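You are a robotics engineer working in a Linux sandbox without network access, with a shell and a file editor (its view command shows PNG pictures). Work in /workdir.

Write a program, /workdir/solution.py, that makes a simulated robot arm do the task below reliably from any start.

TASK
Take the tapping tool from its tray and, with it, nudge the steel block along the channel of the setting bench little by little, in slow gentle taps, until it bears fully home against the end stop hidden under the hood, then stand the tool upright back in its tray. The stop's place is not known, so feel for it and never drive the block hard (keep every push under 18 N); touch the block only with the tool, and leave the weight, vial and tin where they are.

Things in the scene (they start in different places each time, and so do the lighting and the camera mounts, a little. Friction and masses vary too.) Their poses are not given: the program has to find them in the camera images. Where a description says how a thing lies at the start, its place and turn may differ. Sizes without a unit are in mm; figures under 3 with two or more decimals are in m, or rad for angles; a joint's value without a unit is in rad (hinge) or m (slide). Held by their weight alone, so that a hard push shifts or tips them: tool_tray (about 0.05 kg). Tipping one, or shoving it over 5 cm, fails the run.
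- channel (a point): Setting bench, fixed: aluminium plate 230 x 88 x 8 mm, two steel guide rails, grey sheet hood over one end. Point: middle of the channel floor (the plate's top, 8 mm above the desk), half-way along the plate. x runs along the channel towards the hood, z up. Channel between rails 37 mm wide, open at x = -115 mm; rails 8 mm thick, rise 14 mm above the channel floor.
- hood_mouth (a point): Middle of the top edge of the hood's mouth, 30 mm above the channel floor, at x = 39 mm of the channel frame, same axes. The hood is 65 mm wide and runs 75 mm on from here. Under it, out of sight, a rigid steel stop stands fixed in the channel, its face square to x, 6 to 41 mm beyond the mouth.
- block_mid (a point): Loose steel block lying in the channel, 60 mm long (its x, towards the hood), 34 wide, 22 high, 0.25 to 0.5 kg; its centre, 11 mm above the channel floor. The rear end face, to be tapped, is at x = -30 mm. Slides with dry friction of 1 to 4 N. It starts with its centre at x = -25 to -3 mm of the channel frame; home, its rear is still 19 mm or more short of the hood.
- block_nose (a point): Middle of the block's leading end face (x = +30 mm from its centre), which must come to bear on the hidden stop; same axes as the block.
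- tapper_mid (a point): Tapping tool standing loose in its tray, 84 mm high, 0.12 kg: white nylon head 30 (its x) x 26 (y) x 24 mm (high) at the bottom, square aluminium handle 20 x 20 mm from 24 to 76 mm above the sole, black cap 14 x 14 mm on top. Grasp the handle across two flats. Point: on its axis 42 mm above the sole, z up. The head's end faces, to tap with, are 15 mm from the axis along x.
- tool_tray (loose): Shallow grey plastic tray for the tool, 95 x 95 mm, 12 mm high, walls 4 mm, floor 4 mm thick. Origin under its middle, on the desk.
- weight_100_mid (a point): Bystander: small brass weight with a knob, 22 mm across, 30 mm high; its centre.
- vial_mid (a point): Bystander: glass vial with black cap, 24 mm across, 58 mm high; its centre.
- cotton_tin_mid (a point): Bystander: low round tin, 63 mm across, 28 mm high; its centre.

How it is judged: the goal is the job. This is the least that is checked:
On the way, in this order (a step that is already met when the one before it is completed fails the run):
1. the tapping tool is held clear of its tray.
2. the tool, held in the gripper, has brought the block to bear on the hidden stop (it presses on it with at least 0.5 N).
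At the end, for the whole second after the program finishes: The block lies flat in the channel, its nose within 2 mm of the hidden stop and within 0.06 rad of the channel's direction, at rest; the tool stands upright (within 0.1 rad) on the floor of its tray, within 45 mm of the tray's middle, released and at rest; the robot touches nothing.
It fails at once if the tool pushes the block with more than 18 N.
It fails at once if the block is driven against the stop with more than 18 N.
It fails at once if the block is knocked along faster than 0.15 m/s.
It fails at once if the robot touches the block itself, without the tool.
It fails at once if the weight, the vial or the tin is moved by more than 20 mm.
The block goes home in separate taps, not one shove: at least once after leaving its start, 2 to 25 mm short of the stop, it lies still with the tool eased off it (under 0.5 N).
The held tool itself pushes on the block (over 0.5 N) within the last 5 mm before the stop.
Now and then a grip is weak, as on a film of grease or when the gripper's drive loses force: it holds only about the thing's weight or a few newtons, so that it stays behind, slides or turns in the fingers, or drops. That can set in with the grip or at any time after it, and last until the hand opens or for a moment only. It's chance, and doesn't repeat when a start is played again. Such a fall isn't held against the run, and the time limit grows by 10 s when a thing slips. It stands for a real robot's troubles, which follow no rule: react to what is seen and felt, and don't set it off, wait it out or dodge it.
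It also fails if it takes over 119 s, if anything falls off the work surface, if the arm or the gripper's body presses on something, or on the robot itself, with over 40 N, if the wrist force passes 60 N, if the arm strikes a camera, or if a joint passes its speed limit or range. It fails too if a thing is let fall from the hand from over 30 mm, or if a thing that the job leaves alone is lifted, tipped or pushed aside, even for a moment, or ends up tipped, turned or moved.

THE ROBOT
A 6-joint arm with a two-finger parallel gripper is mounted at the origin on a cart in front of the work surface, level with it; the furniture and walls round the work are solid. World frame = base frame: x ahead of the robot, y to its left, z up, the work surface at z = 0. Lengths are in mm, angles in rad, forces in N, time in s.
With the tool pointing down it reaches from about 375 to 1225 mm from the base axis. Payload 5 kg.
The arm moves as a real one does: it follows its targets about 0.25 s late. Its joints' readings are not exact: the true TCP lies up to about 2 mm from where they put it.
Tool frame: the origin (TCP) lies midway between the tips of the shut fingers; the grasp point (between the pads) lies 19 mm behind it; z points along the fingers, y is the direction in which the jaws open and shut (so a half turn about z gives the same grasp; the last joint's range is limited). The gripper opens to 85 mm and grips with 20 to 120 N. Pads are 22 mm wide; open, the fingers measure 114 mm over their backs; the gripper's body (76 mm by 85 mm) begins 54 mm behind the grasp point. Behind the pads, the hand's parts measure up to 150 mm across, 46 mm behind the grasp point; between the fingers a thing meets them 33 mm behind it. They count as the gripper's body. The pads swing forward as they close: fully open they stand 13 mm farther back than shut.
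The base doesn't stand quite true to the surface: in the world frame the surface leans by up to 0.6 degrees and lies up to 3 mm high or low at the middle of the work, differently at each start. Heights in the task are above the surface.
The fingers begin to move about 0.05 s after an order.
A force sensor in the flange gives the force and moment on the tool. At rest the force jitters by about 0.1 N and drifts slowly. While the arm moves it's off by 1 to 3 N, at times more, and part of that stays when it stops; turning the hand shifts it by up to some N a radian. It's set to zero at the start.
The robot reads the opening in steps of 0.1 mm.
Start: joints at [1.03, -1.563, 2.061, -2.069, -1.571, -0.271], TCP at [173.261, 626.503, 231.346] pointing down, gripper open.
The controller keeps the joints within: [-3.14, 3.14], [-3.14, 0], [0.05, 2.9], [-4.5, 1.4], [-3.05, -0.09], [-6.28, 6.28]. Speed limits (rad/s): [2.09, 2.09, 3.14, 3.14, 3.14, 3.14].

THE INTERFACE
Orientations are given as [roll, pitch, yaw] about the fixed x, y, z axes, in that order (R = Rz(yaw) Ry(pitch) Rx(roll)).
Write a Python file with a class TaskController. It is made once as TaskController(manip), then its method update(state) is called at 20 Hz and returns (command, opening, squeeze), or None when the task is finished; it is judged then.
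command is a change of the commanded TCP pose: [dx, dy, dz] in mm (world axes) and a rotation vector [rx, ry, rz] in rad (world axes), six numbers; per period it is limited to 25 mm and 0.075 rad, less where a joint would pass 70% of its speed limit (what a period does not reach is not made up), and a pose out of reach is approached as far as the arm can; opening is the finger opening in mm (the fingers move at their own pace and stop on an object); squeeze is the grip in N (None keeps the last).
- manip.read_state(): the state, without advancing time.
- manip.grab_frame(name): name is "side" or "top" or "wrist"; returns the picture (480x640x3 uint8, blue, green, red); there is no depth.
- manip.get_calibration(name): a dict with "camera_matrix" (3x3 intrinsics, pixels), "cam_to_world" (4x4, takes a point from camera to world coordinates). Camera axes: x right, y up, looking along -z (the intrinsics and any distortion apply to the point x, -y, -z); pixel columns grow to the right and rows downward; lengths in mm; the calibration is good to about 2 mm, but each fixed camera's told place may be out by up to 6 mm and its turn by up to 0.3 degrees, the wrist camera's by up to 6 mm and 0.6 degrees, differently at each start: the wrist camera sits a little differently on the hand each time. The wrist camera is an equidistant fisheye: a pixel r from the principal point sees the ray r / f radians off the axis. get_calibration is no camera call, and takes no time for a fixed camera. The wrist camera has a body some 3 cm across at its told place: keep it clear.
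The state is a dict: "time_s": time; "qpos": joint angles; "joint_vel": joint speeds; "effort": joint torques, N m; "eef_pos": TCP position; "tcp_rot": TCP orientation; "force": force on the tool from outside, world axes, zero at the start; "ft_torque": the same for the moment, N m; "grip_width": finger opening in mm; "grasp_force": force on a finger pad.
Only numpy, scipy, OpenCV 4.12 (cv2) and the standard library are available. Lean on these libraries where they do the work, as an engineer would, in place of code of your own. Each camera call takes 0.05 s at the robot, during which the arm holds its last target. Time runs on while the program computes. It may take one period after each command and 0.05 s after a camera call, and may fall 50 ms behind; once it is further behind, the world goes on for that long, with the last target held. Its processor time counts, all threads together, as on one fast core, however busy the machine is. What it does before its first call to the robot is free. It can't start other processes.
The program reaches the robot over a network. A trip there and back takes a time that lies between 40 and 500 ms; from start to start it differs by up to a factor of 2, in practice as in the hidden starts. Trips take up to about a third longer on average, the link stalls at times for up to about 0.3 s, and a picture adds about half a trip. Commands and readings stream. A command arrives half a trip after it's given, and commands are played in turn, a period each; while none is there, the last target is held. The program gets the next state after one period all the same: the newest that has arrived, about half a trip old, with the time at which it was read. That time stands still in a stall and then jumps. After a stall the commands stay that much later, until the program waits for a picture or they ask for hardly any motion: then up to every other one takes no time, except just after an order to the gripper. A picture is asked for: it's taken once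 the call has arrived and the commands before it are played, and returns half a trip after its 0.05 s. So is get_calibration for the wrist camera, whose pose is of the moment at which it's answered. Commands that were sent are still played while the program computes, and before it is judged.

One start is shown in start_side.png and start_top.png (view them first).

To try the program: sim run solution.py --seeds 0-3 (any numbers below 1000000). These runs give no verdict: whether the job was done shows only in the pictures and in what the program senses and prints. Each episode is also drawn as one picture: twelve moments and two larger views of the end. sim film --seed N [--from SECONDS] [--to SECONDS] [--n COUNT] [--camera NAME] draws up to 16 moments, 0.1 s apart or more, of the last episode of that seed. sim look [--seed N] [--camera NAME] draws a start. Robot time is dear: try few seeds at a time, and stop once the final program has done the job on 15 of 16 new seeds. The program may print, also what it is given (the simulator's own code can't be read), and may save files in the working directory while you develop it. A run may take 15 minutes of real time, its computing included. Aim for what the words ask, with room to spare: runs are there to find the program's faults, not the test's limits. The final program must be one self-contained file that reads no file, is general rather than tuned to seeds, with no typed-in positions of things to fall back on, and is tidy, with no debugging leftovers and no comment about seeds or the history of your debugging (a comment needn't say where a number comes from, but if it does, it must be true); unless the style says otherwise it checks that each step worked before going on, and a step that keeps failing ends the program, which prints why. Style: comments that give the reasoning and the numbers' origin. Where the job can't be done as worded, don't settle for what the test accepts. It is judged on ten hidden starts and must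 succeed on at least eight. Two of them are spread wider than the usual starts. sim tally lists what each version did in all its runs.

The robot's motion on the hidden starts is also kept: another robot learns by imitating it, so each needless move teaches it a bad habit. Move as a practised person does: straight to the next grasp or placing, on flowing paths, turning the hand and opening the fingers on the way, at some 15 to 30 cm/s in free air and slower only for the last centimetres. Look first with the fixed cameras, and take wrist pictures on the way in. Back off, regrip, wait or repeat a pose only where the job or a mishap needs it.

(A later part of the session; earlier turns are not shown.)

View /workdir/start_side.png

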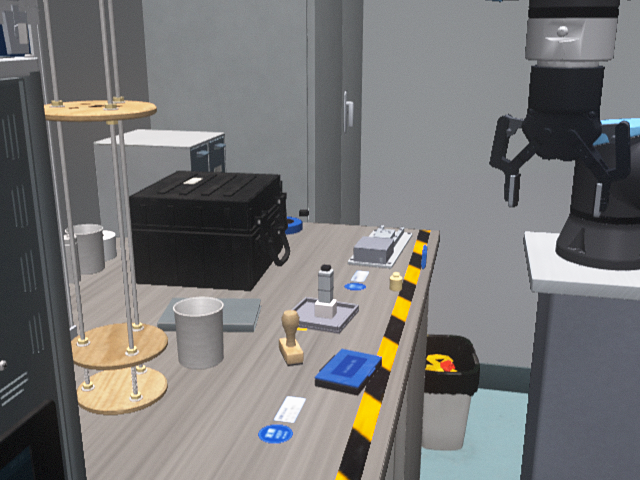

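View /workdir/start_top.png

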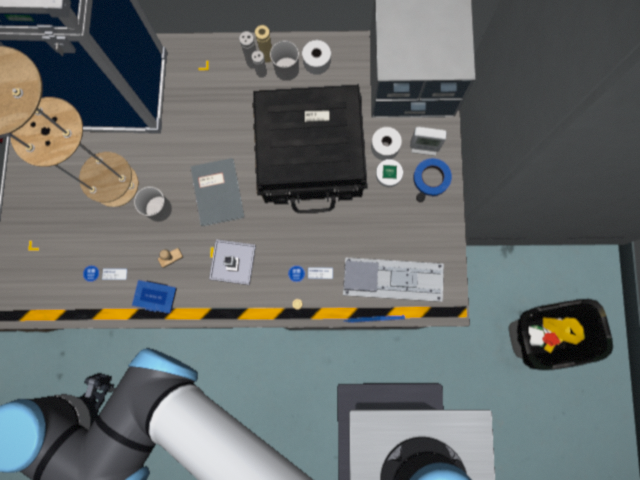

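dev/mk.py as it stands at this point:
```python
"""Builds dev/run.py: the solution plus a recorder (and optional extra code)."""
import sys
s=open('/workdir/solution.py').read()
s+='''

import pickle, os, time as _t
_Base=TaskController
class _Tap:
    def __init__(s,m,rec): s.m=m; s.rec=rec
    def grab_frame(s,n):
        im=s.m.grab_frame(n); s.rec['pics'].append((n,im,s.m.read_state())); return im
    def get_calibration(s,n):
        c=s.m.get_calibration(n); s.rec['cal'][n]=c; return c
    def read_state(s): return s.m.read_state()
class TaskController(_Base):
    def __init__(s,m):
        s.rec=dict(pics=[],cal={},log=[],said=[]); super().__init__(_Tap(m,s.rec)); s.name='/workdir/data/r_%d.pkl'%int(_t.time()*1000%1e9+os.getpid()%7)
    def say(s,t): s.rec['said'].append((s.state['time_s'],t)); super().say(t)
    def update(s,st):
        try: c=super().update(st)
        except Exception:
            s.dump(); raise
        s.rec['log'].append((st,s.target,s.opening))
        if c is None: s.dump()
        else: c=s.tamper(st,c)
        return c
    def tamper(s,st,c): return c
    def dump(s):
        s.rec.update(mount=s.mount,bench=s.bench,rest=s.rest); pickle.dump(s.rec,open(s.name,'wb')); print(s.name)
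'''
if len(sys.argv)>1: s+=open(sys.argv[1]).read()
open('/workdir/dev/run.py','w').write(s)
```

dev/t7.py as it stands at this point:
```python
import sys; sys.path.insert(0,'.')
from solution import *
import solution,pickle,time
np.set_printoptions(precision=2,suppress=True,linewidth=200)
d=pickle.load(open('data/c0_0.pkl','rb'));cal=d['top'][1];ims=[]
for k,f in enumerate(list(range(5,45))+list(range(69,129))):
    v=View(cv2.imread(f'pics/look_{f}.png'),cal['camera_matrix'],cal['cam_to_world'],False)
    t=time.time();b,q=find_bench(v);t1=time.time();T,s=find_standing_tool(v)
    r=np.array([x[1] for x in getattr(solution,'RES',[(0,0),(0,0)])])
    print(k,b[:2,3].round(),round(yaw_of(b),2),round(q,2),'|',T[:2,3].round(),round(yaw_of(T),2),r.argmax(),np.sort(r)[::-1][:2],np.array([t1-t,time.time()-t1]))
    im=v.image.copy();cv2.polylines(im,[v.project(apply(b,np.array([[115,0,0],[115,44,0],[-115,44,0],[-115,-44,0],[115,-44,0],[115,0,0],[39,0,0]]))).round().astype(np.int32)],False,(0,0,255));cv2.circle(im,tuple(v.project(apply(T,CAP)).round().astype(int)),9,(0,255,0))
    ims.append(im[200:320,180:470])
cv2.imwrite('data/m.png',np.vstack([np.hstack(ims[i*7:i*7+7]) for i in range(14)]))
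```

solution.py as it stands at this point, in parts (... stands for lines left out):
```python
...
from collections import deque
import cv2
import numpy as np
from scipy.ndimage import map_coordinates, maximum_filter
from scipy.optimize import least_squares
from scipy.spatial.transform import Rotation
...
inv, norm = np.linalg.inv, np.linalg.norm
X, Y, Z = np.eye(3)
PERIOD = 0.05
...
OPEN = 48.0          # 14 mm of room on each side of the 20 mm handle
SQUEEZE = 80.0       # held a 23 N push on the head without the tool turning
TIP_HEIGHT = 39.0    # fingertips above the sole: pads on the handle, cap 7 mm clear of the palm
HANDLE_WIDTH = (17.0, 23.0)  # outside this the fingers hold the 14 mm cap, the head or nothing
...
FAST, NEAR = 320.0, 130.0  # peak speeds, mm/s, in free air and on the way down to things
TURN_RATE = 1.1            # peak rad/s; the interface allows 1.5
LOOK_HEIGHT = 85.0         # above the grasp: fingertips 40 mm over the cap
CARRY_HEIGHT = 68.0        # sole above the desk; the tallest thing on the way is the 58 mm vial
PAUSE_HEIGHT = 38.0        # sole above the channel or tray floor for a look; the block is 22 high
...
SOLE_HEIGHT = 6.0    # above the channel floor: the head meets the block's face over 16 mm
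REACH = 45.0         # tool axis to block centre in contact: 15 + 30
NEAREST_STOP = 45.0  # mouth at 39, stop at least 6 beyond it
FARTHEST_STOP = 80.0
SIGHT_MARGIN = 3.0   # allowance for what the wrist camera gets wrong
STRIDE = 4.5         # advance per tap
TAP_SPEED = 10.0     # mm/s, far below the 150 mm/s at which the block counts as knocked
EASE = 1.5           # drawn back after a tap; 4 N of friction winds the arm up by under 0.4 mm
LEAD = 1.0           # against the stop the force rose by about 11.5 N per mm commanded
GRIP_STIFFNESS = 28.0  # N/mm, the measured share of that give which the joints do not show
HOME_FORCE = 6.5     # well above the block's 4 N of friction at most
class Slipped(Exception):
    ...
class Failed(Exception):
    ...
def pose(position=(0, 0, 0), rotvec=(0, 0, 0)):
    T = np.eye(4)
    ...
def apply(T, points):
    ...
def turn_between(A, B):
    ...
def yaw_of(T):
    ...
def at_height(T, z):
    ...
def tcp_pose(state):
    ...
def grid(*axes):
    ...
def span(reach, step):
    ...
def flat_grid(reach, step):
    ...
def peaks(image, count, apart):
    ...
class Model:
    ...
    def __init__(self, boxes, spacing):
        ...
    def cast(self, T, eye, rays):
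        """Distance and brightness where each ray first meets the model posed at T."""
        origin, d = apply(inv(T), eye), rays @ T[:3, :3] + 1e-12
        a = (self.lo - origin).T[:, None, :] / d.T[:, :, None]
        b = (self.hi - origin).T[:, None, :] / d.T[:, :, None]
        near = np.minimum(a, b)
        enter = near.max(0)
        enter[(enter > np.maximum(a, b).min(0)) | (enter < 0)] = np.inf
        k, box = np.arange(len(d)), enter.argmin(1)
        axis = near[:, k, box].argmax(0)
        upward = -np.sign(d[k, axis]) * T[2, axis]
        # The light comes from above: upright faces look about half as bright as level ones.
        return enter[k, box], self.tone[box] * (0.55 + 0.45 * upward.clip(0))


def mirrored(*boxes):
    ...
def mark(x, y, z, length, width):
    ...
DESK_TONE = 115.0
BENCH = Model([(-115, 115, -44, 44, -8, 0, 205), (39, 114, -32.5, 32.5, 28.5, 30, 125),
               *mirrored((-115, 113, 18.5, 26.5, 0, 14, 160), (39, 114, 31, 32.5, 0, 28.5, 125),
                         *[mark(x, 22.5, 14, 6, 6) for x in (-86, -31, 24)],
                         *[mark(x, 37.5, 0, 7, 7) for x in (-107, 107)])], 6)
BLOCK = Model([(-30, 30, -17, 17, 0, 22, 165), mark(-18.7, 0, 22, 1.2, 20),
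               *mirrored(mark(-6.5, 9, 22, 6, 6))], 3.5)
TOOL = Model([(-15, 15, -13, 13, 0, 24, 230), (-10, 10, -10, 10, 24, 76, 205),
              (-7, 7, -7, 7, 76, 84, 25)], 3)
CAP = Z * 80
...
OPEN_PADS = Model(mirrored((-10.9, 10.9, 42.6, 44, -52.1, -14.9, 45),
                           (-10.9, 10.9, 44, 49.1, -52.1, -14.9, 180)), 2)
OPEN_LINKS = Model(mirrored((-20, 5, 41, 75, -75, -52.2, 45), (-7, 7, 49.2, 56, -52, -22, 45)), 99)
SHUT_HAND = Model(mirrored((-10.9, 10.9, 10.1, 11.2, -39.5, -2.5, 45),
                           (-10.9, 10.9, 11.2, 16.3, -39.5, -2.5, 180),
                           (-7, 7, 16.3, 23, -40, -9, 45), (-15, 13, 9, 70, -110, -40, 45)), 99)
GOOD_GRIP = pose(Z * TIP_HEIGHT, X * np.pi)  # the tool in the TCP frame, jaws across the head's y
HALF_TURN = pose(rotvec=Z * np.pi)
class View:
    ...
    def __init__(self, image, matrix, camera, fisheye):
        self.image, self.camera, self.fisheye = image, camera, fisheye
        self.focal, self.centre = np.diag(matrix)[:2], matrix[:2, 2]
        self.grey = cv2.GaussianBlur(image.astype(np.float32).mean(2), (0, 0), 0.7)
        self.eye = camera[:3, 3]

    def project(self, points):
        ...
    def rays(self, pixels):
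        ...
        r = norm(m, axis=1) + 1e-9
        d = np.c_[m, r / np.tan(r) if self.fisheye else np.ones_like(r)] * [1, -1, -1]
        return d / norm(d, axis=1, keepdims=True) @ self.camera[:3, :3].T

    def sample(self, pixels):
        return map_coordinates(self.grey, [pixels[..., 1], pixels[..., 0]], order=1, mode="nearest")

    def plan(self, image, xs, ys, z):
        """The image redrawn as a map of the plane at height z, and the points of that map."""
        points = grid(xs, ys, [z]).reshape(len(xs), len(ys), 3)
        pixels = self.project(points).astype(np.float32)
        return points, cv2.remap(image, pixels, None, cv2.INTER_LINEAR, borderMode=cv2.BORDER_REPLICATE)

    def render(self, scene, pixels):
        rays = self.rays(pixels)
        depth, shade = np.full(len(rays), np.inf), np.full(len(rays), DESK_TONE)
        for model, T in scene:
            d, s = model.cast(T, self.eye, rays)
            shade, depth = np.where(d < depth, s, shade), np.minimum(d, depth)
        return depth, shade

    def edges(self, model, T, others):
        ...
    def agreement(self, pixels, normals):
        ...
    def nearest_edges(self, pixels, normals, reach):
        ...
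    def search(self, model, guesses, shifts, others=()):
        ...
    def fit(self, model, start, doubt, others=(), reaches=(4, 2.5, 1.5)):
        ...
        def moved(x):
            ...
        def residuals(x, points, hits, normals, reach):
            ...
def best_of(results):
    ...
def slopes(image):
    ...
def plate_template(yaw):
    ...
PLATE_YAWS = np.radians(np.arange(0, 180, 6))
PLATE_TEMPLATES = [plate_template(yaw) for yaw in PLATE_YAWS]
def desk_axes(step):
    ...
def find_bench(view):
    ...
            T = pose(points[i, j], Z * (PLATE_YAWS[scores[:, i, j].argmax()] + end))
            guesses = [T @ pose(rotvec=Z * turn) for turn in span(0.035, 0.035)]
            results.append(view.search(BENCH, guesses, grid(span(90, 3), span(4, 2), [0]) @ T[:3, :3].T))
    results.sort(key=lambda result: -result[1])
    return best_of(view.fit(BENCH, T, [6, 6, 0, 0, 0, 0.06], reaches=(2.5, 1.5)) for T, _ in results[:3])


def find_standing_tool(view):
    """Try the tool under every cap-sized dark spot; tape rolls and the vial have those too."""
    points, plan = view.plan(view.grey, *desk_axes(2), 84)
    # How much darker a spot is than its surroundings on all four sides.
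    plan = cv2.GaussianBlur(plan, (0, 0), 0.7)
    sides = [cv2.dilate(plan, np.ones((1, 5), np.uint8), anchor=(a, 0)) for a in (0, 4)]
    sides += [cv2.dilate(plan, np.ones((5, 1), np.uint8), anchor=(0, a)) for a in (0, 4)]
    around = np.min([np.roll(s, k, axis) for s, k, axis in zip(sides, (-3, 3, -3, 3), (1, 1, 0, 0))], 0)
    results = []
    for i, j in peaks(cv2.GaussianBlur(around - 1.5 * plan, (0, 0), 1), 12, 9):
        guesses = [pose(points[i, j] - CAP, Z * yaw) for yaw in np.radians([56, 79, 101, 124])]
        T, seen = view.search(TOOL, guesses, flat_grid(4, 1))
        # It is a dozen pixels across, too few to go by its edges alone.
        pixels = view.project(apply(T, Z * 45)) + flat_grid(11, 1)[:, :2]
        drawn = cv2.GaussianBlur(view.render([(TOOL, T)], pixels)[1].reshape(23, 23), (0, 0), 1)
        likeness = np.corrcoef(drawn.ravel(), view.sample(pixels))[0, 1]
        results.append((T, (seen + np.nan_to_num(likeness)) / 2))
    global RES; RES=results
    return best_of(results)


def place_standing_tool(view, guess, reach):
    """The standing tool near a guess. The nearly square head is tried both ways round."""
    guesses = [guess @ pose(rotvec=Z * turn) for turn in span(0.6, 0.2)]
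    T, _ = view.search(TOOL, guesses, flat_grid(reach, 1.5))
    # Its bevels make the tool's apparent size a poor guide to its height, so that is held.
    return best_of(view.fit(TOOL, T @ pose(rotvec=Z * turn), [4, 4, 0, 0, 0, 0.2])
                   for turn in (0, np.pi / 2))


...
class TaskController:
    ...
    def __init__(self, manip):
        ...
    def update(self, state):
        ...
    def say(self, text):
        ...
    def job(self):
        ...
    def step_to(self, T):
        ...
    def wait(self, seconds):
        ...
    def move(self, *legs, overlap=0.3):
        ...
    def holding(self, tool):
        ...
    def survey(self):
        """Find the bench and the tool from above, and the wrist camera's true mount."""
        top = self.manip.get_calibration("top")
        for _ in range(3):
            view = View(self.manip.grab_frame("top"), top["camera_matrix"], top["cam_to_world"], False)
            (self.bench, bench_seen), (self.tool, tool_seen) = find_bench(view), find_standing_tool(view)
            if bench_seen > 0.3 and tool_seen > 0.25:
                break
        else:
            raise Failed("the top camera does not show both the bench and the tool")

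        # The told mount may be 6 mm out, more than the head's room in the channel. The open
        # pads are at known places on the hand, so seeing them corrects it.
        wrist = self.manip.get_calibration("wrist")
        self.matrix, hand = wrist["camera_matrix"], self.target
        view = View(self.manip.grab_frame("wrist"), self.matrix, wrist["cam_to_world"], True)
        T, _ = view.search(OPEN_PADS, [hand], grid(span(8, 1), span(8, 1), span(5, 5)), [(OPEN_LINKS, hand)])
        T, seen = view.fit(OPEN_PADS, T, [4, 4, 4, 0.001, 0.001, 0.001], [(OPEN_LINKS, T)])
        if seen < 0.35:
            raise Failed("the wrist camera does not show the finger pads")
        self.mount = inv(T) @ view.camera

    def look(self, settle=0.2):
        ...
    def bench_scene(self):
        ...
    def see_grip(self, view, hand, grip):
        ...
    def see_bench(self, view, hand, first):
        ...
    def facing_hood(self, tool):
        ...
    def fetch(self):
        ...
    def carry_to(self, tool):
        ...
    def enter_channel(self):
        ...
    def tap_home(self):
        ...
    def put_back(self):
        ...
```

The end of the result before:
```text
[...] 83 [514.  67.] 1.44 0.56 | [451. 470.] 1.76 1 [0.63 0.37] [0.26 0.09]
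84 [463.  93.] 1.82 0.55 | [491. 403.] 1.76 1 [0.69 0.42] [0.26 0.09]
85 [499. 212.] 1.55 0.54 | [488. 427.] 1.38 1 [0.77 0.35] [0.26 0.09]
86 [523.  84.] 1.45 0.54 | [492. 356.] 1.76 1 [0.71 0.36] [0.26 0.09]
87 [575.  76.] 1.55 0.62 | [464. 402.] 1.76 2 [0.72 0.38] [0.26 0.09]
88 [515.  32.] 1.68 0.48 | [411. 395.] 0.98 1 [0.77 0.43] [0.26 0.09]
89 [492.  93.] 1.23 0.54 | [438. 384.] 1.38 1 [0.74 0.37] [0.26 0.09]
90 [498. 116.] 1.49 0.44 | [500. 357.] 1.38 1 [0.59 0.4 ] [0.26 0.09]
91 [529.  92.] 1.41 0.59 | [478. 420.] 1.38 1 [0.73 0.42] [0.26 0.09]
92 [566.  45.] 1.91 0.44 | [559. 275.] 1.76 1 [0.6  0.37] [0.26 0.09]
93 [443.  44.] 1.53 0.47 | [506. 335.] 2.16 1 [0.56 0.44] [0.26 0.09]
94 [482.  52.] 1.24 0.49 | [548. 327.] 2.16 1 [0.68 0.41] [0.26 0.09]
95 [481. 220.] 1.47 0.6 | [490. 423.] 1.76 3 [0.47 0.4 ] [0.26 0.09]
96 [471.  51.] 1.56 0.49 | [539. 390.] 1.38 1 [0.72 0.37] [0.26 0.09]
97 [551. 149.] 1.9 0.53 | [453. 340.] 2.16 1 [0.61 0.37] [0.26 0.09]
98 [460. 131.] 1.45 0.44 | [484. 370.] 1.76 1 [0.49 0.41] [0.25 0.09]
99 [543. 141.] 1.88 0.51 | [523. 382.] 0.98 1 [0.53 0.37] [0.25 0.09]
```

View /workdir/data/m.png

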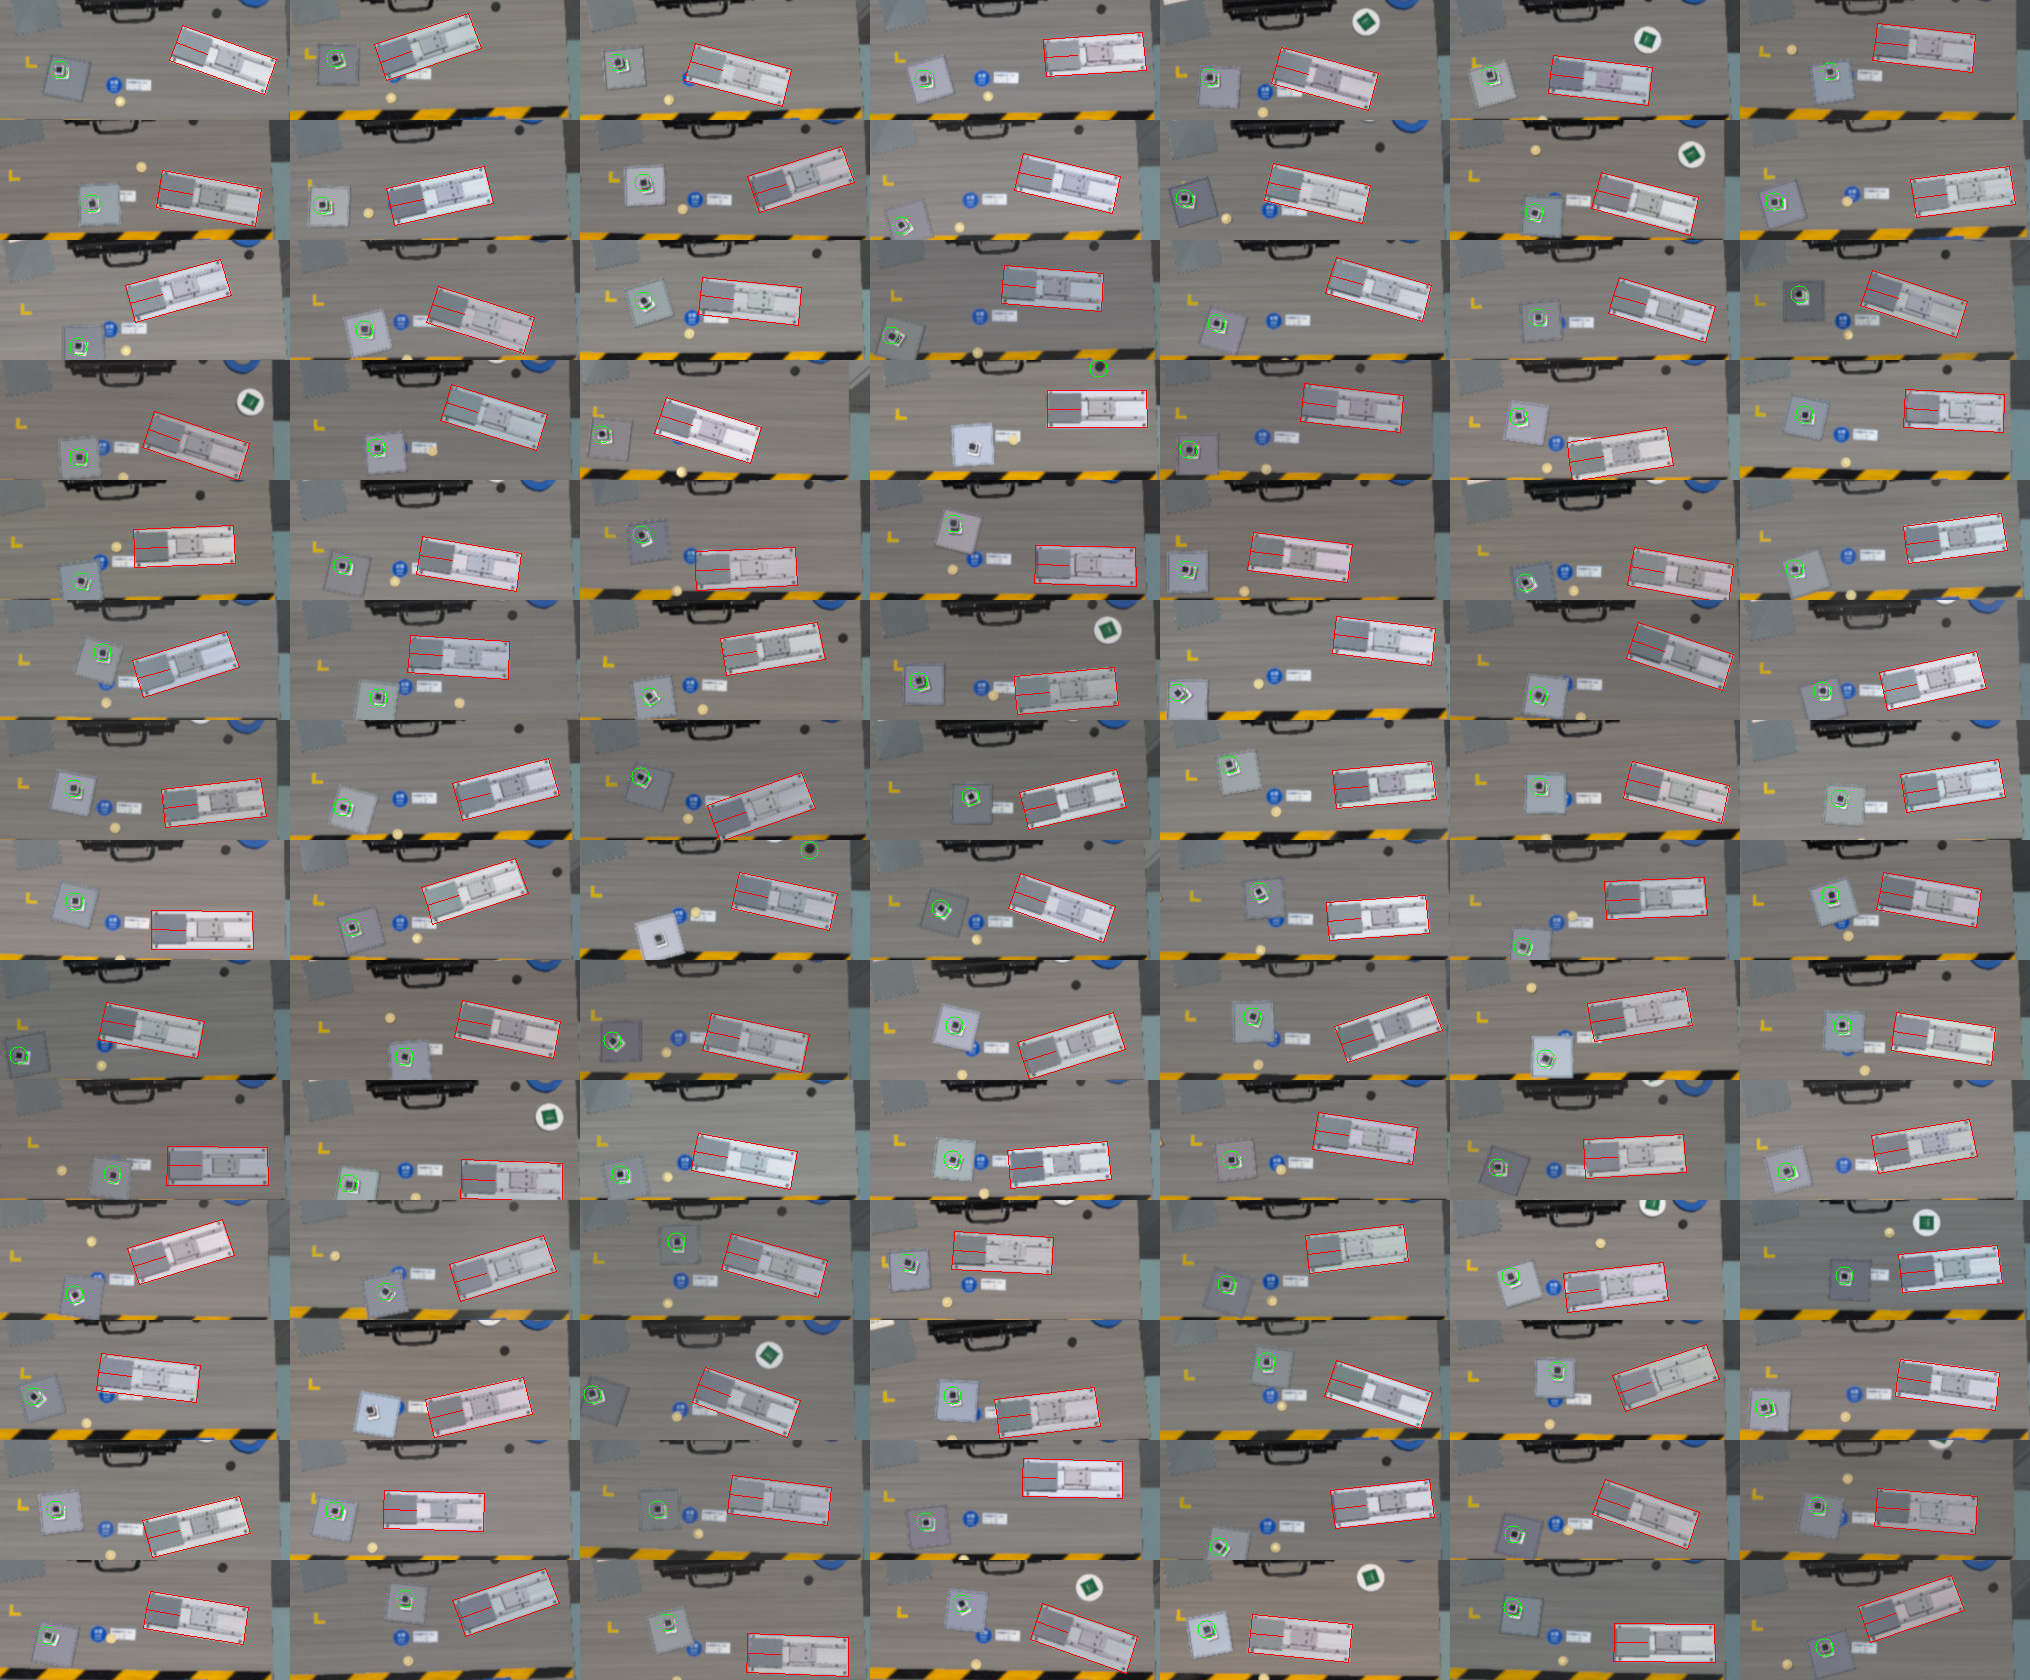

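```bash
cd /workdir; python3 - <<'E'
s=open('solution.py').read()
s=s.replace('''        # The light comes from above: upright faces look about half as bright as level ones.
        return enter[k, box], self.tone[box] * (0.55 + 0.45 * upward.clip(0))''','''        # The light comes from above, and a face seen at a grazing angle looks darker still.
        return enter[k, box], self.tone[box] * (0.35 + 0.3 * upward.clip(0) + 0.4 * abs(d[k, axis]))''')
s=s.replace('''        self.eye = camera[:3, 3]
''','''        self.eye = camera[:3, 3]
        self.ground = DESK_TONE  # the brightness of whatever is not modelled
''').replace("np.full(len(rays), DESK_TONE)","np.full(len(rays), self.ground)")
s=s.replace('''    def plan(self''','''    def take_ground_round(self, point):
        """Glare can make the tray as bright as the tool, so its tone is read from the picture."""
        self.ground = float(np.median(self.sample(self.project(point + flat_grid(36, 6)))))

    def plan(self''')
s=s.replace('''        guesses = [pose(points[i, j] - CAP, Z * yaw) for''','''        view.take_ground_round(points[i, j] - CAP)
        guesses = [pose(points[i, j] - CAP, Z * yaw) for''')
s=s.replace('''    guesses = [guess @ pose(rotvec=Z * turn) for turn in span(0.6, 0.2)]''','''    view.take_ground_round(guess[:3, 3])
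    guesses = [guess @ pose(rotvec=Z * turn) for turn in span(0.6, 0.2)]''')
open('solution.py','w').write(s)
E
python3 dev/t7.py > data/o.txt; python3 - <<'E'
import re,numpy as np
R=[]
for l in open('/workdir/data/o.txt'):
    v=[float(x) for x in re.findall(r'-?\d+\.?\d*',l)];R.append(v)
R=np.array(R);np.set_printoptions(precision=2,suppress=True,linewidth=200)
print(R.min(0),R.max(0),sep='\n');print(R[np.argsort(R[:,9]-R[:,10])[:8]])
E
```

```text
[  0.   431.    14.     1.22   0.37 410.   103.     0.98   0.     0.46   0.32   0.24   0.08]
[ 99.   575.   248.     1.91   0.65 772.   497.     2.16   4.     0.8    0.52   0.27   0.1 ]
[[ 70.   543.   126.     1.88   0.43 772.   103.     2.16   0.     0.48   0.43   0.25   0.09]
 [ 10.   516.    88.     1.34   0.53 413.   456.     1.76   1.     0.48   0.42   0.24   0.08]
 [ 26.   445.   153.     1.72   0.59 519.   377.     1.38   1.     0.51   0.45   0.25   0.09]
 [ 48.   511.    54.     1.72   0.46 474.   309.     2.16   2.     0.52   0.44   0.26   0.09]
 [ 86.   523.    84.     1.45   0.54 494.   357.     2.16   1.     0.52   0.44   0.25   0.09]
 [ 63.   464.    44.     1.57   0.45 439.   279.     1.38   1.     0.5    0.42   0.25   0.09]
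 [  3.   537.    27.     1.64   0.48 471.   408.     1.38   2.     0.61   0.52   0.24   0.09]
 [ 62.   481.    75.     1.42   0.52 501.   303.     1.76   1.     0.56   0.46   0.25   0.09]]
```

```bash
cd /workdir; cat > dev/t8.py <<'E'
import sys; sys.path.insert(0,'.')
from solution import *
import solution,pickle,time
d=pickle.load(open('data/c0_0.pkl','rb'));cal=d['top'][1];ims=[]
F=list(range(5,45))+list(range(69,129))
for k in (70,10,26,48,86,63,3,24,0):
    v=View(cv2.imread(f'pics/look_{F[k]}.png'),cal['camera_matrix'],cal['cam_to_world'],False)
    find_standing_tool(v);T,s=best_of([r for r in solution.RES if r[0][1,3]>260 and r[0][0,3]<600])
    v.take_ground_round(T[:3,3])
    px=v.project(apply(T,Z*45))+flat_grid(14,.125)[:,1::-1]
    ims.append(np.vstack([v.sample(px).reshape(225,225),v.render([(TOOL,T)],px)[1].reshape(225,225)]))
cv2.imwrite('data/m.png',np.hstack(ims))
E
python3 dev/t8.py
```

View /workdir/data/m.png

```text
[ WARN:0@1.493] global loadsave.cpp:1063 imwrite_ Unsupported depth image for selected encoder is fallbacked to CV_8U.
```

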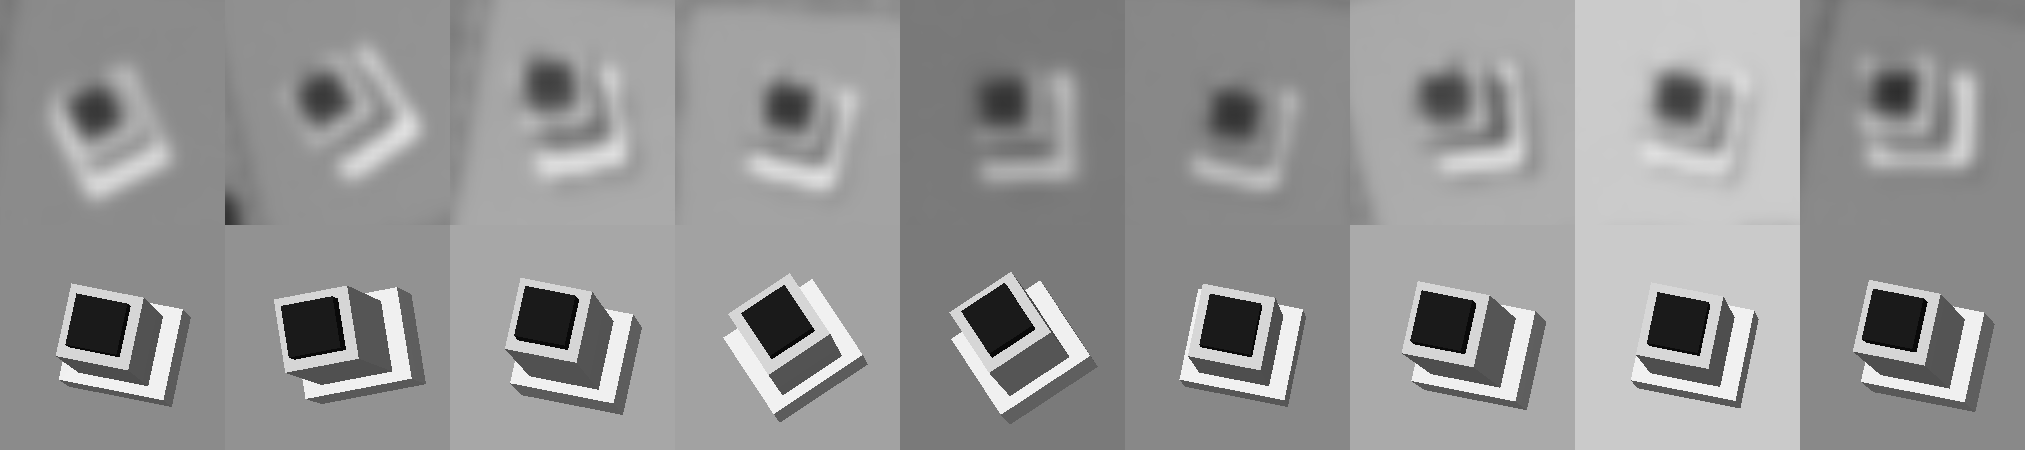

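```bash
cd /workdir; python3 - <<'E'
s=open('solution.py').read()
s=s.replace('''        # The light comes from above, and a face seen at a grazing angle looks darker still.
        return enter[k, box], self.tone[box] * (0.35 + 0.3 * upward.clip(0) + 0.4 * abs(d[k, axis]))''','''        # The light comes from above: upright faces look about half as bright as level ones.
        return enter[k, box], self.tone[box] * (0.55 + 0.45 * upward.clip(0))''')
a=s.index('    points, plan = view.plan(view.grey, *desk_axes(2), 84)');b=s.index('def place_standing_tool')
s=s[:a]+'''    points, plan = view.plan(view.grey, *desk_axes(2), 84)
    # A cap is darker than the map 10 mm away in every direction.
    ring = cv2.circle(np.zeros((11, 11), np.uint8), (5, 5), 5, 1)
    results = []
    for i, j in peaks(cv2.erode(cv2.dilate(plan, np.ones((3, 3))), ring) - 1.5 * plan, 10, 9):
        foot = points[i, j] - CAP
        view.take_ground_round(foot)
        # The tool is a dozen blurred pixels across, too few for edges: correlate a drawing of it.
        middle = view.project(foot + Z * 45)
        patch = view.sample(middle + flat_grid(12, 0.5)[:, :2]).reshape(49, 49)
        for yaw in np.radians(np.arange(52, 135, 15)):  # a quarter turn covers a nearly square shape
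            T = pose(foot, Z * yaw)
            drawn = view.render([(TOOL, T)], middle + flat_grid(10, 0.5)[:, :2])[1].reshape(41, 41)
            drawn = cv2.GaussianBlur(drawn.astype(np.float32), (0, 0), 2.4)
            results.append((T, cv2.matchTemplate(patch, drawn, cv2.TM_CCOEFF_NORMED).max()))
    global RES; RES=[best_of(results[i:i+6]) for i in range(0,len(results),6)]
    return best_of(results)


'''+s[b:]
open('solution.py','w').write(s)
E
python3 dev/t7.py > data/o.txt; python3 - <<'E'
import re,numpy as np
R=[]
for l in open('/workdir/data/o.txt'):
    v=[float(x) for x in re.findall(r'-?\d+\.?\d*',l)];R.append(v)
R=np.array(R);np.set_printoptions(precision=2,suppress=True,linewidth=200)
print(R.min(0),R.max(0),sep='\n');print(R[np.argsort(R[:,9]-R[:,10])[:8]])
E
```

```text
[  0.   431.    14.     1.22   0.36 412.    76.     0.91   0.     0.78   0.71   0.23   0.07]
[ 99.   575.   248.     1.91   0.65 770.   498.     2.22   2.     0.97   0.84   0.29   0.1 ]
[[ 10.   516.    89.     1.34   0.53 414.   454.     0.91   2.     0.84   0.84   0.26   0.08]
 [ 11.   493.   181.     1.35   0.56 750.    76.     0.91   1.     0.78   0.78   0.26   0.08]
 [ 23.   500.   248.     1.27   0.55 770.    98.     2.22   1.     0.79   0.78   0.26   0.08]
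 [ 70.   543.   126.     1.88   0.43 436.   360.     0.91   0.     0.8    0.79   0.25   0.08]
 [ 53.   483.    43.     1.64   0.49 530.   310.     1.95   0.     0.79   0.77   0.25   0.08]
 [ 41.   477.   100.     1.79   0.52 446.   344.     1.43   0.     0.82   0.79   0.26   0.08]
 [ 50.   546.   119.     1.88   0.47 452.   388.     1.95   0.     0.83   0.79   0.24   0.08]
 [ 14.   547.   133.     1.85   0.55 414.   354.     1.43   0.     0.86   0.82   0.26   0.08]]
```

```bash
cd /workdir; python3 - <<'E'
s=open('solution.py').read()
s=s.replace('''            results.append((T, cv2.matchTemplate(patch, drawn, cv2.TM_CCOEFF_NORMED).max()))
''','''            # Any dark spot matches the cap, so what is brighter than the ground is matched apart.
            likeness = sum(cv2.matchTemplate(patch.clip(floor), drawn.clip(floor), cv2.TM_CCOEFF_NORMED)
                           for floor in (0, min(view.ground, 200))) / 2
            results.append((T, likeness.max()))
''')
open('solution.py','w').write(s)
E
python3 dev/t7.py > data/o.txt; python3 - <<'E'
import re,numpy as np
R=[]
for l in open('/workdir/data/o.txt'):
    v=[float(x) for x in re.findall(r'-?\d+\.?\d*',l)];R.append(v)
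R=np.array(R);np.set_printoptions(precision=2,suppress=True,linewidth=200)
print(R.min(0),R.max(0),sep='\n');print(R[np.argsort(R[:,9]-R[:,10])[:8]])
E
```

```text
[   0.    431.     14.      1.22    0.36  330.   -250.      0.91    0.      0.59    0.55    0.22    0.08]
[ 99.   575.   248.     1.91   0.65 710.   572.     2.22   9.     0.95   0.77   0.28   0.1 ]
[[  93.    443.     44.      1.53    0.47  680.    -44.      1.43    6.      0.71    0.71    0.25    0.1 ]
 [  95.    481.    220.      1.47    0.6   396.    572.      1.43    2.      0.6     0.6     0.25    0.09]
 [   4.    481.    164.      1.3     0.59  330.   -246.      1.69    3.      0.77    0.76    0.25    0.1 ]
 [   9.    525.     35.      1.88    0.42  396.    542.      1.43    6.      0.59    0.58    0.25    0.1 ]
 [  25.    552.    101.      1.45    0.53  696.    -24.      1.43    6.      0.73    0.72    0.24    0.09]
 [  48.    511.     54.      1.72    0.46  332.   -246.      1.69    3.      0.76    0.75    0.24    0.09]
 [  24.    550.     20.      1.57    0.52  454.    302.      2.22    1.      0.62    0.61    0.23    0.09]
 [  23.    500.    248.      1.27    0.55  482.    476.      1.43    0.      0.65    0.64    0.24    0.09]]
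```

```bash
cd /workdir; python3 - <<'E'
s=open('solution.py').read()
a=s.index('            # Any dark spot matches');b=s.index('    global RES')
s=s[:a]+'''            _, likeness, _, (u, v) = cv2.minMaxLoc(cv2.matchTemplate(patch, drawn, cv2.TM_CCOEFF_NORMED))
            # Any dark spot correlates fairly well; only the tool has a white head beside it.
            head = patch[v:v + 41, u:u + 41][drawn >= np.percentile(drawn, 97)].mean()
            results.append((T, likeness * np.clip(0.5 + (head - view.ground) / 40, 0, 1)))
'''+s[b:]
s=s.replace("self.ground = float(np.median(self.sample(self.project(point + flat_grid(36, 6)))))","self.ground = min(float(np.median(self.sample(self.project(point + flat_grid(36, 6))))), 210.0)")
open('solution.py','w').write(s)
E
python3 dev/t7.py > data/o.txt; python3 - <<'E'
import re,numpy as np
R=[]
for l in open('/workdir/data/o.txt'):
    v=[float(x) for x in re.findall(r'-?\d+\.?\d*',l)];R.append(v)
R=np.array(R);np.set_printoptions(precision=2,suppress=True,linewidth=200)
print(R.min(0),R.max(0),sep='\n');print(R[np.argsort(R[:,9]-R[:,10])[:8]])
E
```

```text
[   0.    431.     14.      1.22    0.36  336.   -250.      0.91    0.      0.71    0.48    0.24    0.08]
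[ 99.   575.   248.     1.91   0.65 784.   498.     2.22   9.     0.96   0.8    0.27   0.1 ]
[[  11.    493.    181.      1.35    0.56  750.     76.      0.91    1.      0.78    0.78    0.26    0.09]
 [  32.    483.    221.      1.45    0.6   692.    -24.      1.43    8.      0.71    0.7     0.26    0.09]
 [  83.    514.     67.      1.44    0.56  452.    470.      1.69    0.      0.75    0.74    0.27    0.09]
 [  70.    543.    126.      1.88    0.43  436.    360.      0.91    0.      0.8     0.79    0.26    0.09]
 [  98.    460.    131.      1.45    0.44  336.   -250.      1.17    2.      0.76    0.75    0.26    0.09]
 [  51.    522.     73.      1.35    0.56  780.     98.      0.91    1.      0.72    0.7     0.24    0.08]
 [  38.    453.     93.      1.66    0.52  684.    -46.      1.69    9.      0.71    0.69    0.25    0.09]
 [   5.    477.    197.      1.45    0.52  336.   -244.      1.17    9.      0.78    0.76    0.26    0.09]]
```

```bash
cd /workdir; python3 - <<'E'
s=open('solution.py').read()
a=s.index('def find_standing_tool');b=s.index('def place_standing_tool')
s=s[:a]+'''def tray_round(view, foot):
    """How plainly the faintest side of the tray's 95 mm square shows round a spot, from 0 to 1."""
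    rim = np.array([apply(pose(rotvec=Z * side * np.pi / 2), grid(span(3, 3) + 45.5, span(36, 9), [8]))
                    for side in range(4)]).reshape(4, 3, 9, 3)
    best = 0.0
    for yaw in np.radians(np.arange(0, 90, 6)):
        points = apply(pose(foot, Z * yaw), rim) + flat_grid(24, 2)[:, None, None, None]
        across = np.median(view.sample(view.project(points)), axis=3)
        best = max(best, np.ptp(across, axis=2).min(1).max())
    return best


def find_standing_tool(view):
    """Try the tool under every cap-sized dark spot; tape rolls and the vial have those too."""
    points, plan = view.plan(view.grey, *desk_axes(2), 84)
    # A cap is darker than the map 10 mm away in every direction.
    ring = cv2.circle(np.zeros((11, 11), np.uint8), (5, 5), 5, 1)
    results = []
    spots=cv2.erode(cv2.dilate(plan, np.ones((3, 3))), ring) - 1.5 * plan
    global RES; RES=[]
    for i, j in peaks(spots, 10, 9):
        foot = points[i, j] - CAP
        view.take_ground_round(foot)
        # The tool is a dozen blurred pixels across, too few for edges: correlate a drawing of it.
        middle = view.project(foot + Z * 45)
        patch = view.sample(middle + flat_grid(12, 0.5)[:, :2]).reshape(49, 49)
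        rr=[]
        for yaw in np.radians(np.arange(52, 135, 15)):  # a quarter turn covers a nearly square shape
            T = pose(foot, Z * yaw)
            drawn = view.render([(TOOL, T)], middle + flat_grid(10, 0.5)[:, :2])[1].reshape(41, 41)
            drawn = cv2.GaussianBlur(drawn.astype(np.float32), (0, 0), 2.4)
            _, likeness, _, (u, v) = cv2.minMaxLoc(cv2.matchTemplate(patch, drawn, cv2.TM_CCOEFF_NORMED))
            head = patch[v:v + 41, u:u + 41][drawn >= np.percentile(drawn, 97)].mean()
            results.append((T, likeness)); rr.append((likeness,head-view.ground))
        g=view.sample(view.project(foot + flat_grid(36, 4)))
        RES.append((*foot[:2],spots[i,j],*max(rr),np.median(abs(g-np.median(g))),plan[i,j],view.ground))
    return best_of(results)


'''+s[b:]
open('solution.py','w').write(s)
E
cat > dev/t9.py <<'E'
import sys; sys.path.insert(0,'.')
from solution import *
import solution,pickle,time
np.set_printoptions(precision=2,suppress=True,linewidth=200)
d=pickle.load(open('data/c0_0.pkl','rb'));cal=d['top'][1];A=[];B=[]
for k,f in enumerate(list(range(5,45))+list(range(69,129))):
    v=View(cv2.imread(f'pics/look_{f}.png'),cal['camera_matrix'],cal['cam_to_world'],False)
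    find_standing_tool(v);R=np.array(solution.RES);m=(R[:,0]>400)&(R[:,0]<580)&(R[:,1]>260)&(R[:,1]<510)
    i=np.argmax(R[:,3]*m);A.append(R[i]);B+=list(R[(np.hypot(*(R[:,:2]-R[i,:2]).T)>40)&(R[:,3]>.6)])
A=np.array(A);B=np.array(B);print(np.percentile(A,[0,3,50,97,100],axis=0));print(np.percentile(B,[0,3,50,97,100],axis=0))
for lo,hi in((-99,12),(12,300)):
  C=B[(B[:,4]>lo)&(B[:,4]<hi)];print(len(C));print(np.percentile(C,[0,3,50,97,100],axis=0))
print(C[np.argsort(C[:,5])[:10]])
E
python3 dev/t9.py
```

```text
[[412.   274.    17.11   0.77  -6.58   0.53  29.33  99.97]
 [414.   291.58  24.99   0.8   -2.84   0.58  32.05 111.16]
 [472.   374.    56.41   0.9   29.56   1.41  53.94 148.19]
 [548.18 476.12  82.94   0.96  70.91   3.28  72.08 192.97]
 [558.   498.    90.23   0.97  80.86   3.9   79.08 202.4 ]]
[[ 330.   -250.    -13.32    0.6    -6.12    1.12    5.81   55.04]
 [ 330.   -212.8    -8.54    0.6    -1.6     1.37    7.38   89.5 ]
 [ 622.     76.      4.61    0.68    3.87    4.65   43.63  119.92]
 [ 782.4   580.     57.3     0.8    87.45   47.57   70.53  163.86]
 [ 794.    758.     67.36    0.84  163.01   52.62  115.14  182.54]]
292
[[ 330.   -218.    -13.32    0.6    -6.12    1.12    6.35   93.15]
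 [ 330.   -208.     -8.51    0.6    -1.91    1.33    7.36  106.67]
 [ 575.     84.      3.64    0.64    1.64    3.1    44.05  119.28]
 [ 652.    586.     14.67    0.81    9.37   13.58   66.78  130.86]
 [ 688.    758.     19.08    0.84   11.83   20.03   72.31  134.97]]
169
[[ 330.   -250.    -12.38    0.61   13.26    5.69    5.81   55.04]
 [ 330.   -247.92   -8.84    0.64   16.93    7.29    9.08   59.09]
 [ 754.     74.     28.39    0.74   56.02   35.48   41.16  131.34]
 [ 788.    105.92   60.16    0.79  146.02   48.81   97.25  169.54]
 [ 794.    338.     67.36    0.8   163.01   52.62  115.14  182.54]]
[[680.   -24.   -10.38   0.71  20.81   5.69  54.85  97.43]
 [700.   -24.   -12.38   0.69  21.18   5.89  62.68 104.68]
 [726.   -24.   -10.01   0.68  21.21   6.    59.68 104.99]
 [692.   -40.    -4.91   0.7   22.66   6.55  53.61  98.11]
 [382.   338.    32.92   0.72  58.81   7.07  29.74 124.71]
 [684.   -32.     2.05   0.68  16.98   7.28  45.64  98.81]
 [710.    -2.    -2.89   0.64  24.36   7.63  56.81 111.81]
 [708.   -36.    -7.15   0.69  22.35   7.7   54.01 100.42]
 [706.   -44.   -12.     0.7   22.62   7.73  59.73  99.26]
 [698.   -16.    -5.63   0.7   21.17   7.77  52.74  96.32]]
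```

```bash
cd /workdir; python3 - <<'E'
s=open('solution.py').read()
a=s.index('def tray_round');b=s.index('def place_standing_tool')
s=s[:a]+'''def find_standing_tool(view):
    """Try the tool under every cap-like dark spot; tape rolls and the vial make such spots too."""
    points, plan = view.plan(view.grey, *desk_axes(2), 84)
    # A cap is darker than the map 10 mm away in every direction; the vial's lid is too wide for that.
    ring = cv2.circle(np.zeros((11, 11), np.uint8), (5, 5), 5, 1)
    spots = cv2.erode(cv2.dilate(plan, np.ones((3, 3))), ring) - 1.5 * plan
    results = []
    for i, j in peaks(spots, 8, 9):
        foot = points[i, j] - CAP
        clutter = view.take_ground_round(foot)  # the tray's floor is plain, a tape roll's setting is not
        promise = min(spots[i, j], 45) / 100 - clutter / 40
        # The tool is a dozen blurred pixels across, too few for edges: correlate a drawing of it.
        middle = view.project(foot + Z * 45)
        patch = view.sample(middle + flat_grid(12, 0.5)[:, :2]).reshape(49, 49)
        for yaw in np.radians(np.arange(52, 135, 15)):  # a quarter turn covers a nearly square shape
            T = pose(foot, Z * yaw)
            drawn = view.render([(TOOL, T)], middle + flat_grid(10, 0.5)[:, :2])[1].reshape(41, 41)
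            drawn = cv2.GaussianBlur(drawn.astype(np.float32), (0, 0), 2.4)
            results.append((T, cv2.matchTemplate(patch, drawn, cv2.TM_CCOEFF_NORMED).max() + promise))
    global RES; RES=[best_of(results[i:i+6]) for i in range(0,len(results),6)]
    return best_of(results)


'''+s[b:]
a=s.index('    def take_ground_round');b=s.index('    def plan(')
s=s[:a]+'''    def take_ground_round(self, point):
        """Read the ground's tone round a point, since glare can make the tray nearly as bright
        as the tool, and return how much that tone varies."""
        tones = self.sample(self.project(point + flat_grid(36, 4)))
        self.ground = float(np.median(tones))
        return np.median(abs(tones - self.ground))

'''+s[b:]
open('solution.py','w').write(s)
E
python3 dev/t7.py > data/o.txt; python3 - <<'E'
import re,numpy as np
R=[]
for l in open('/workdir/data/o.txt'):
    v=[float(x) for x in re.findall(r'-?\d+\.?\d*',l)];R.append(v)
R=np.array(R);np.set_printoptions(precision=2,suppress=True,linewidth=200)
print(R.min(0),R.max(0),sep='\n');print(R[np.argsort(R[:,9]-R[:,10])[:5]])
E
sed -i '/global RES/d; s/tool_seen > 0.25/tool_seen > 0.7/' solution.py; python3 dev/mk.py; sim run dev/run.py --seeds 1
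```

```text
[  0.   431.    14.     1.22   0.36 412.   274.     0.91   0.     0.99   0.45   0.18   0.05]
[ 99.   575.   248.     1.91   0.65 558.   498.     2.22   2.     1.39   0.93   0.2    0.05]
[[ 31.   465.    49.     1.54   0.39 548.   346.     1.43   1.     0.99   0.82   0.18   0.05]
 [ 15.   478.   106.     1.26   0.52 450.   362.     1.43   1.     1.03   0.65   0.2    0.05]
 [  3.   537.    27.     1.64   0.48 472.   408.     1.43   0.     1.24   0.85   0.2    0.05]
 [ 48.   511.    54.     1.72   0.46 472.   306.     1.17   0.     1.32   0.93   0.18   0.05]
 [ 75.   461.   162.     1.69   0.45 476.   392.     1.95   1.     1.27   0.88   0.18   0.05]]
seed 1: ran (47.69 s, 0.73 s of it while the program computed)
  peaks (forces smoothed over 0.04 s; joint_speed as a share of its limit): {'wrist_N': 14.59, 'joint_speed': 0.34}
  printed:
      5.1 s  tool [494.6 400.2   4. ] -2.89 0.84 top [488. 410.   4.] 1.95
      9.2 s  grip [-2.4 -0.9 44.6] [-0.003  0.003 -0.002] 0.81
     13.2 s  bench [526.  199.7   3.5] [0.005 0.005 1.891] 0.71 block [-13.3   0.1] 0.78 sole [-55.6   3.   42.6]
     13.2 s  grip [-2.  -0.8 44.3] [-0.003  0.007 -0.007] 0.84
     15.2 s  tap 8.5 free 29.3 push 0.9
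     16.5 s  bench [525.7 199.9   6.1] [1.100e-02 1.000e-03 1.891e+00] 0.61 block [-7.5  0.1] 0.90 sole [-55.5  -0.2   3.7]
     16.5 s  grip [-2.4 -0.7 43.7] [-0.004 -0.004 -0.006] 0.80
     17.1 s  tap 13.0 free 29.3 push 0.0
     18.2 s  bench [525.7 199.9   6. ] [1.400e-02 1.000e-03 1.891e+00] 0.67 block [-3.1  0.1] 0.90 sole [-51.   -0.1   3.7]
     18.2 s  grip [-0.  -0.7 43.6] [-0.002  0.023 -0.006] 0.73
     18.8 s  tap 17.5 free 29.3 push 0.2
     20.0 s  bench [525.9 199.7   5.7] [0.015 0.004 1.891] 0.61 block [1.8 0.2] 0.90 sole [-46.2  -0.1   3.8]
     20.0 s  grip [-2.4 -0.7 43.8] [-0.004 -0.004 -0.006] 0.80
     20.6 s  tap 22.0 free 29.3 push 0.1
     21.8 s  bench [525.8 199.8   5.8] [0.017 0.005 1.891] 0.60 block [6.1 0.2] 0.90 sole [-41.9  -0.    3.7]
     21.8 s  grip [-0.  -0.7 43.7] [-0.002  0.024 -0.006] 0.73
     22.3 s  tap 26.5 free 29.3 push 0.3
     23.5 s  bench [526.  199.5   5.7] [0.015 0.007 1.89 ] 0.59 block [10.6  0.2] 0.93 sole [-37.1  -0.    3.7]
     23.5 s  grip [-2.4 -0.7 43.8] [-0.005 -0.004 -0.006] 0.81
     24.9 s  tap 31.0 free 30.1 push 1.1
     26.0 s  bench [526.  199.5   5.7] [0.016 0.006 1.891] 0.60 block [15.6  0.2] 0.89 sole [-32.6   0.    3.8]
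     26.0 s  grip [-2.5 -0.7 43.9] [-0.005 -0.003 -0.006] 0.81
     29.9 s  tap 35.5 free 34.5 push 1.2
     31.1 s  bench [525.9 199.6   5.9] [0.015 0.003 1.891] 0.61 block [19.9  0.1] 0.89 sole [-28.2   0.    3.6]
     31.1 s  grip [-0.1 -0.7 43.9] [-0.002  0.025 -0.006] 0.73
     34.9 s  tap 40.0 free 39.0 push 1.5
     36.0 s  bench [526.  199.6   7. ] [0.017 0.005 1.89 ] 0.61 block [24.4  0.1] 0.92 sole [-23.7  -0.    2.5]
     36.0 s  grip [-2.4 -0.7 43.7] [-0.005 -0.005 -0.006] 0.80
     38.2 s  tap 41.6 free 40.6 push 6.6
     39.3 s  bench [526.  199.6   6.6] [0.014 0.005 1.889] 0.61 block [25.  0.] 0.92 sole [-23.1  -0.    2.9]
     39.3 s  grip [-0.2 -0.7 44.1] [-0.003  0.026 -0.006] 0.71
     43.1 s  grip [-2.3 -0.9 44.1] [ 0.001 -0.    -0.005] 0.82
     46.2 s  tool [ 0.5 -0.4  0. ] 0.92
     46.2 s  done: the block is home and the tool stands in its tray
    /workdir/data/r_215010768.pkl
seed 1 drawn, picture: /workdir/pics/film_5_1.png
1 run
```

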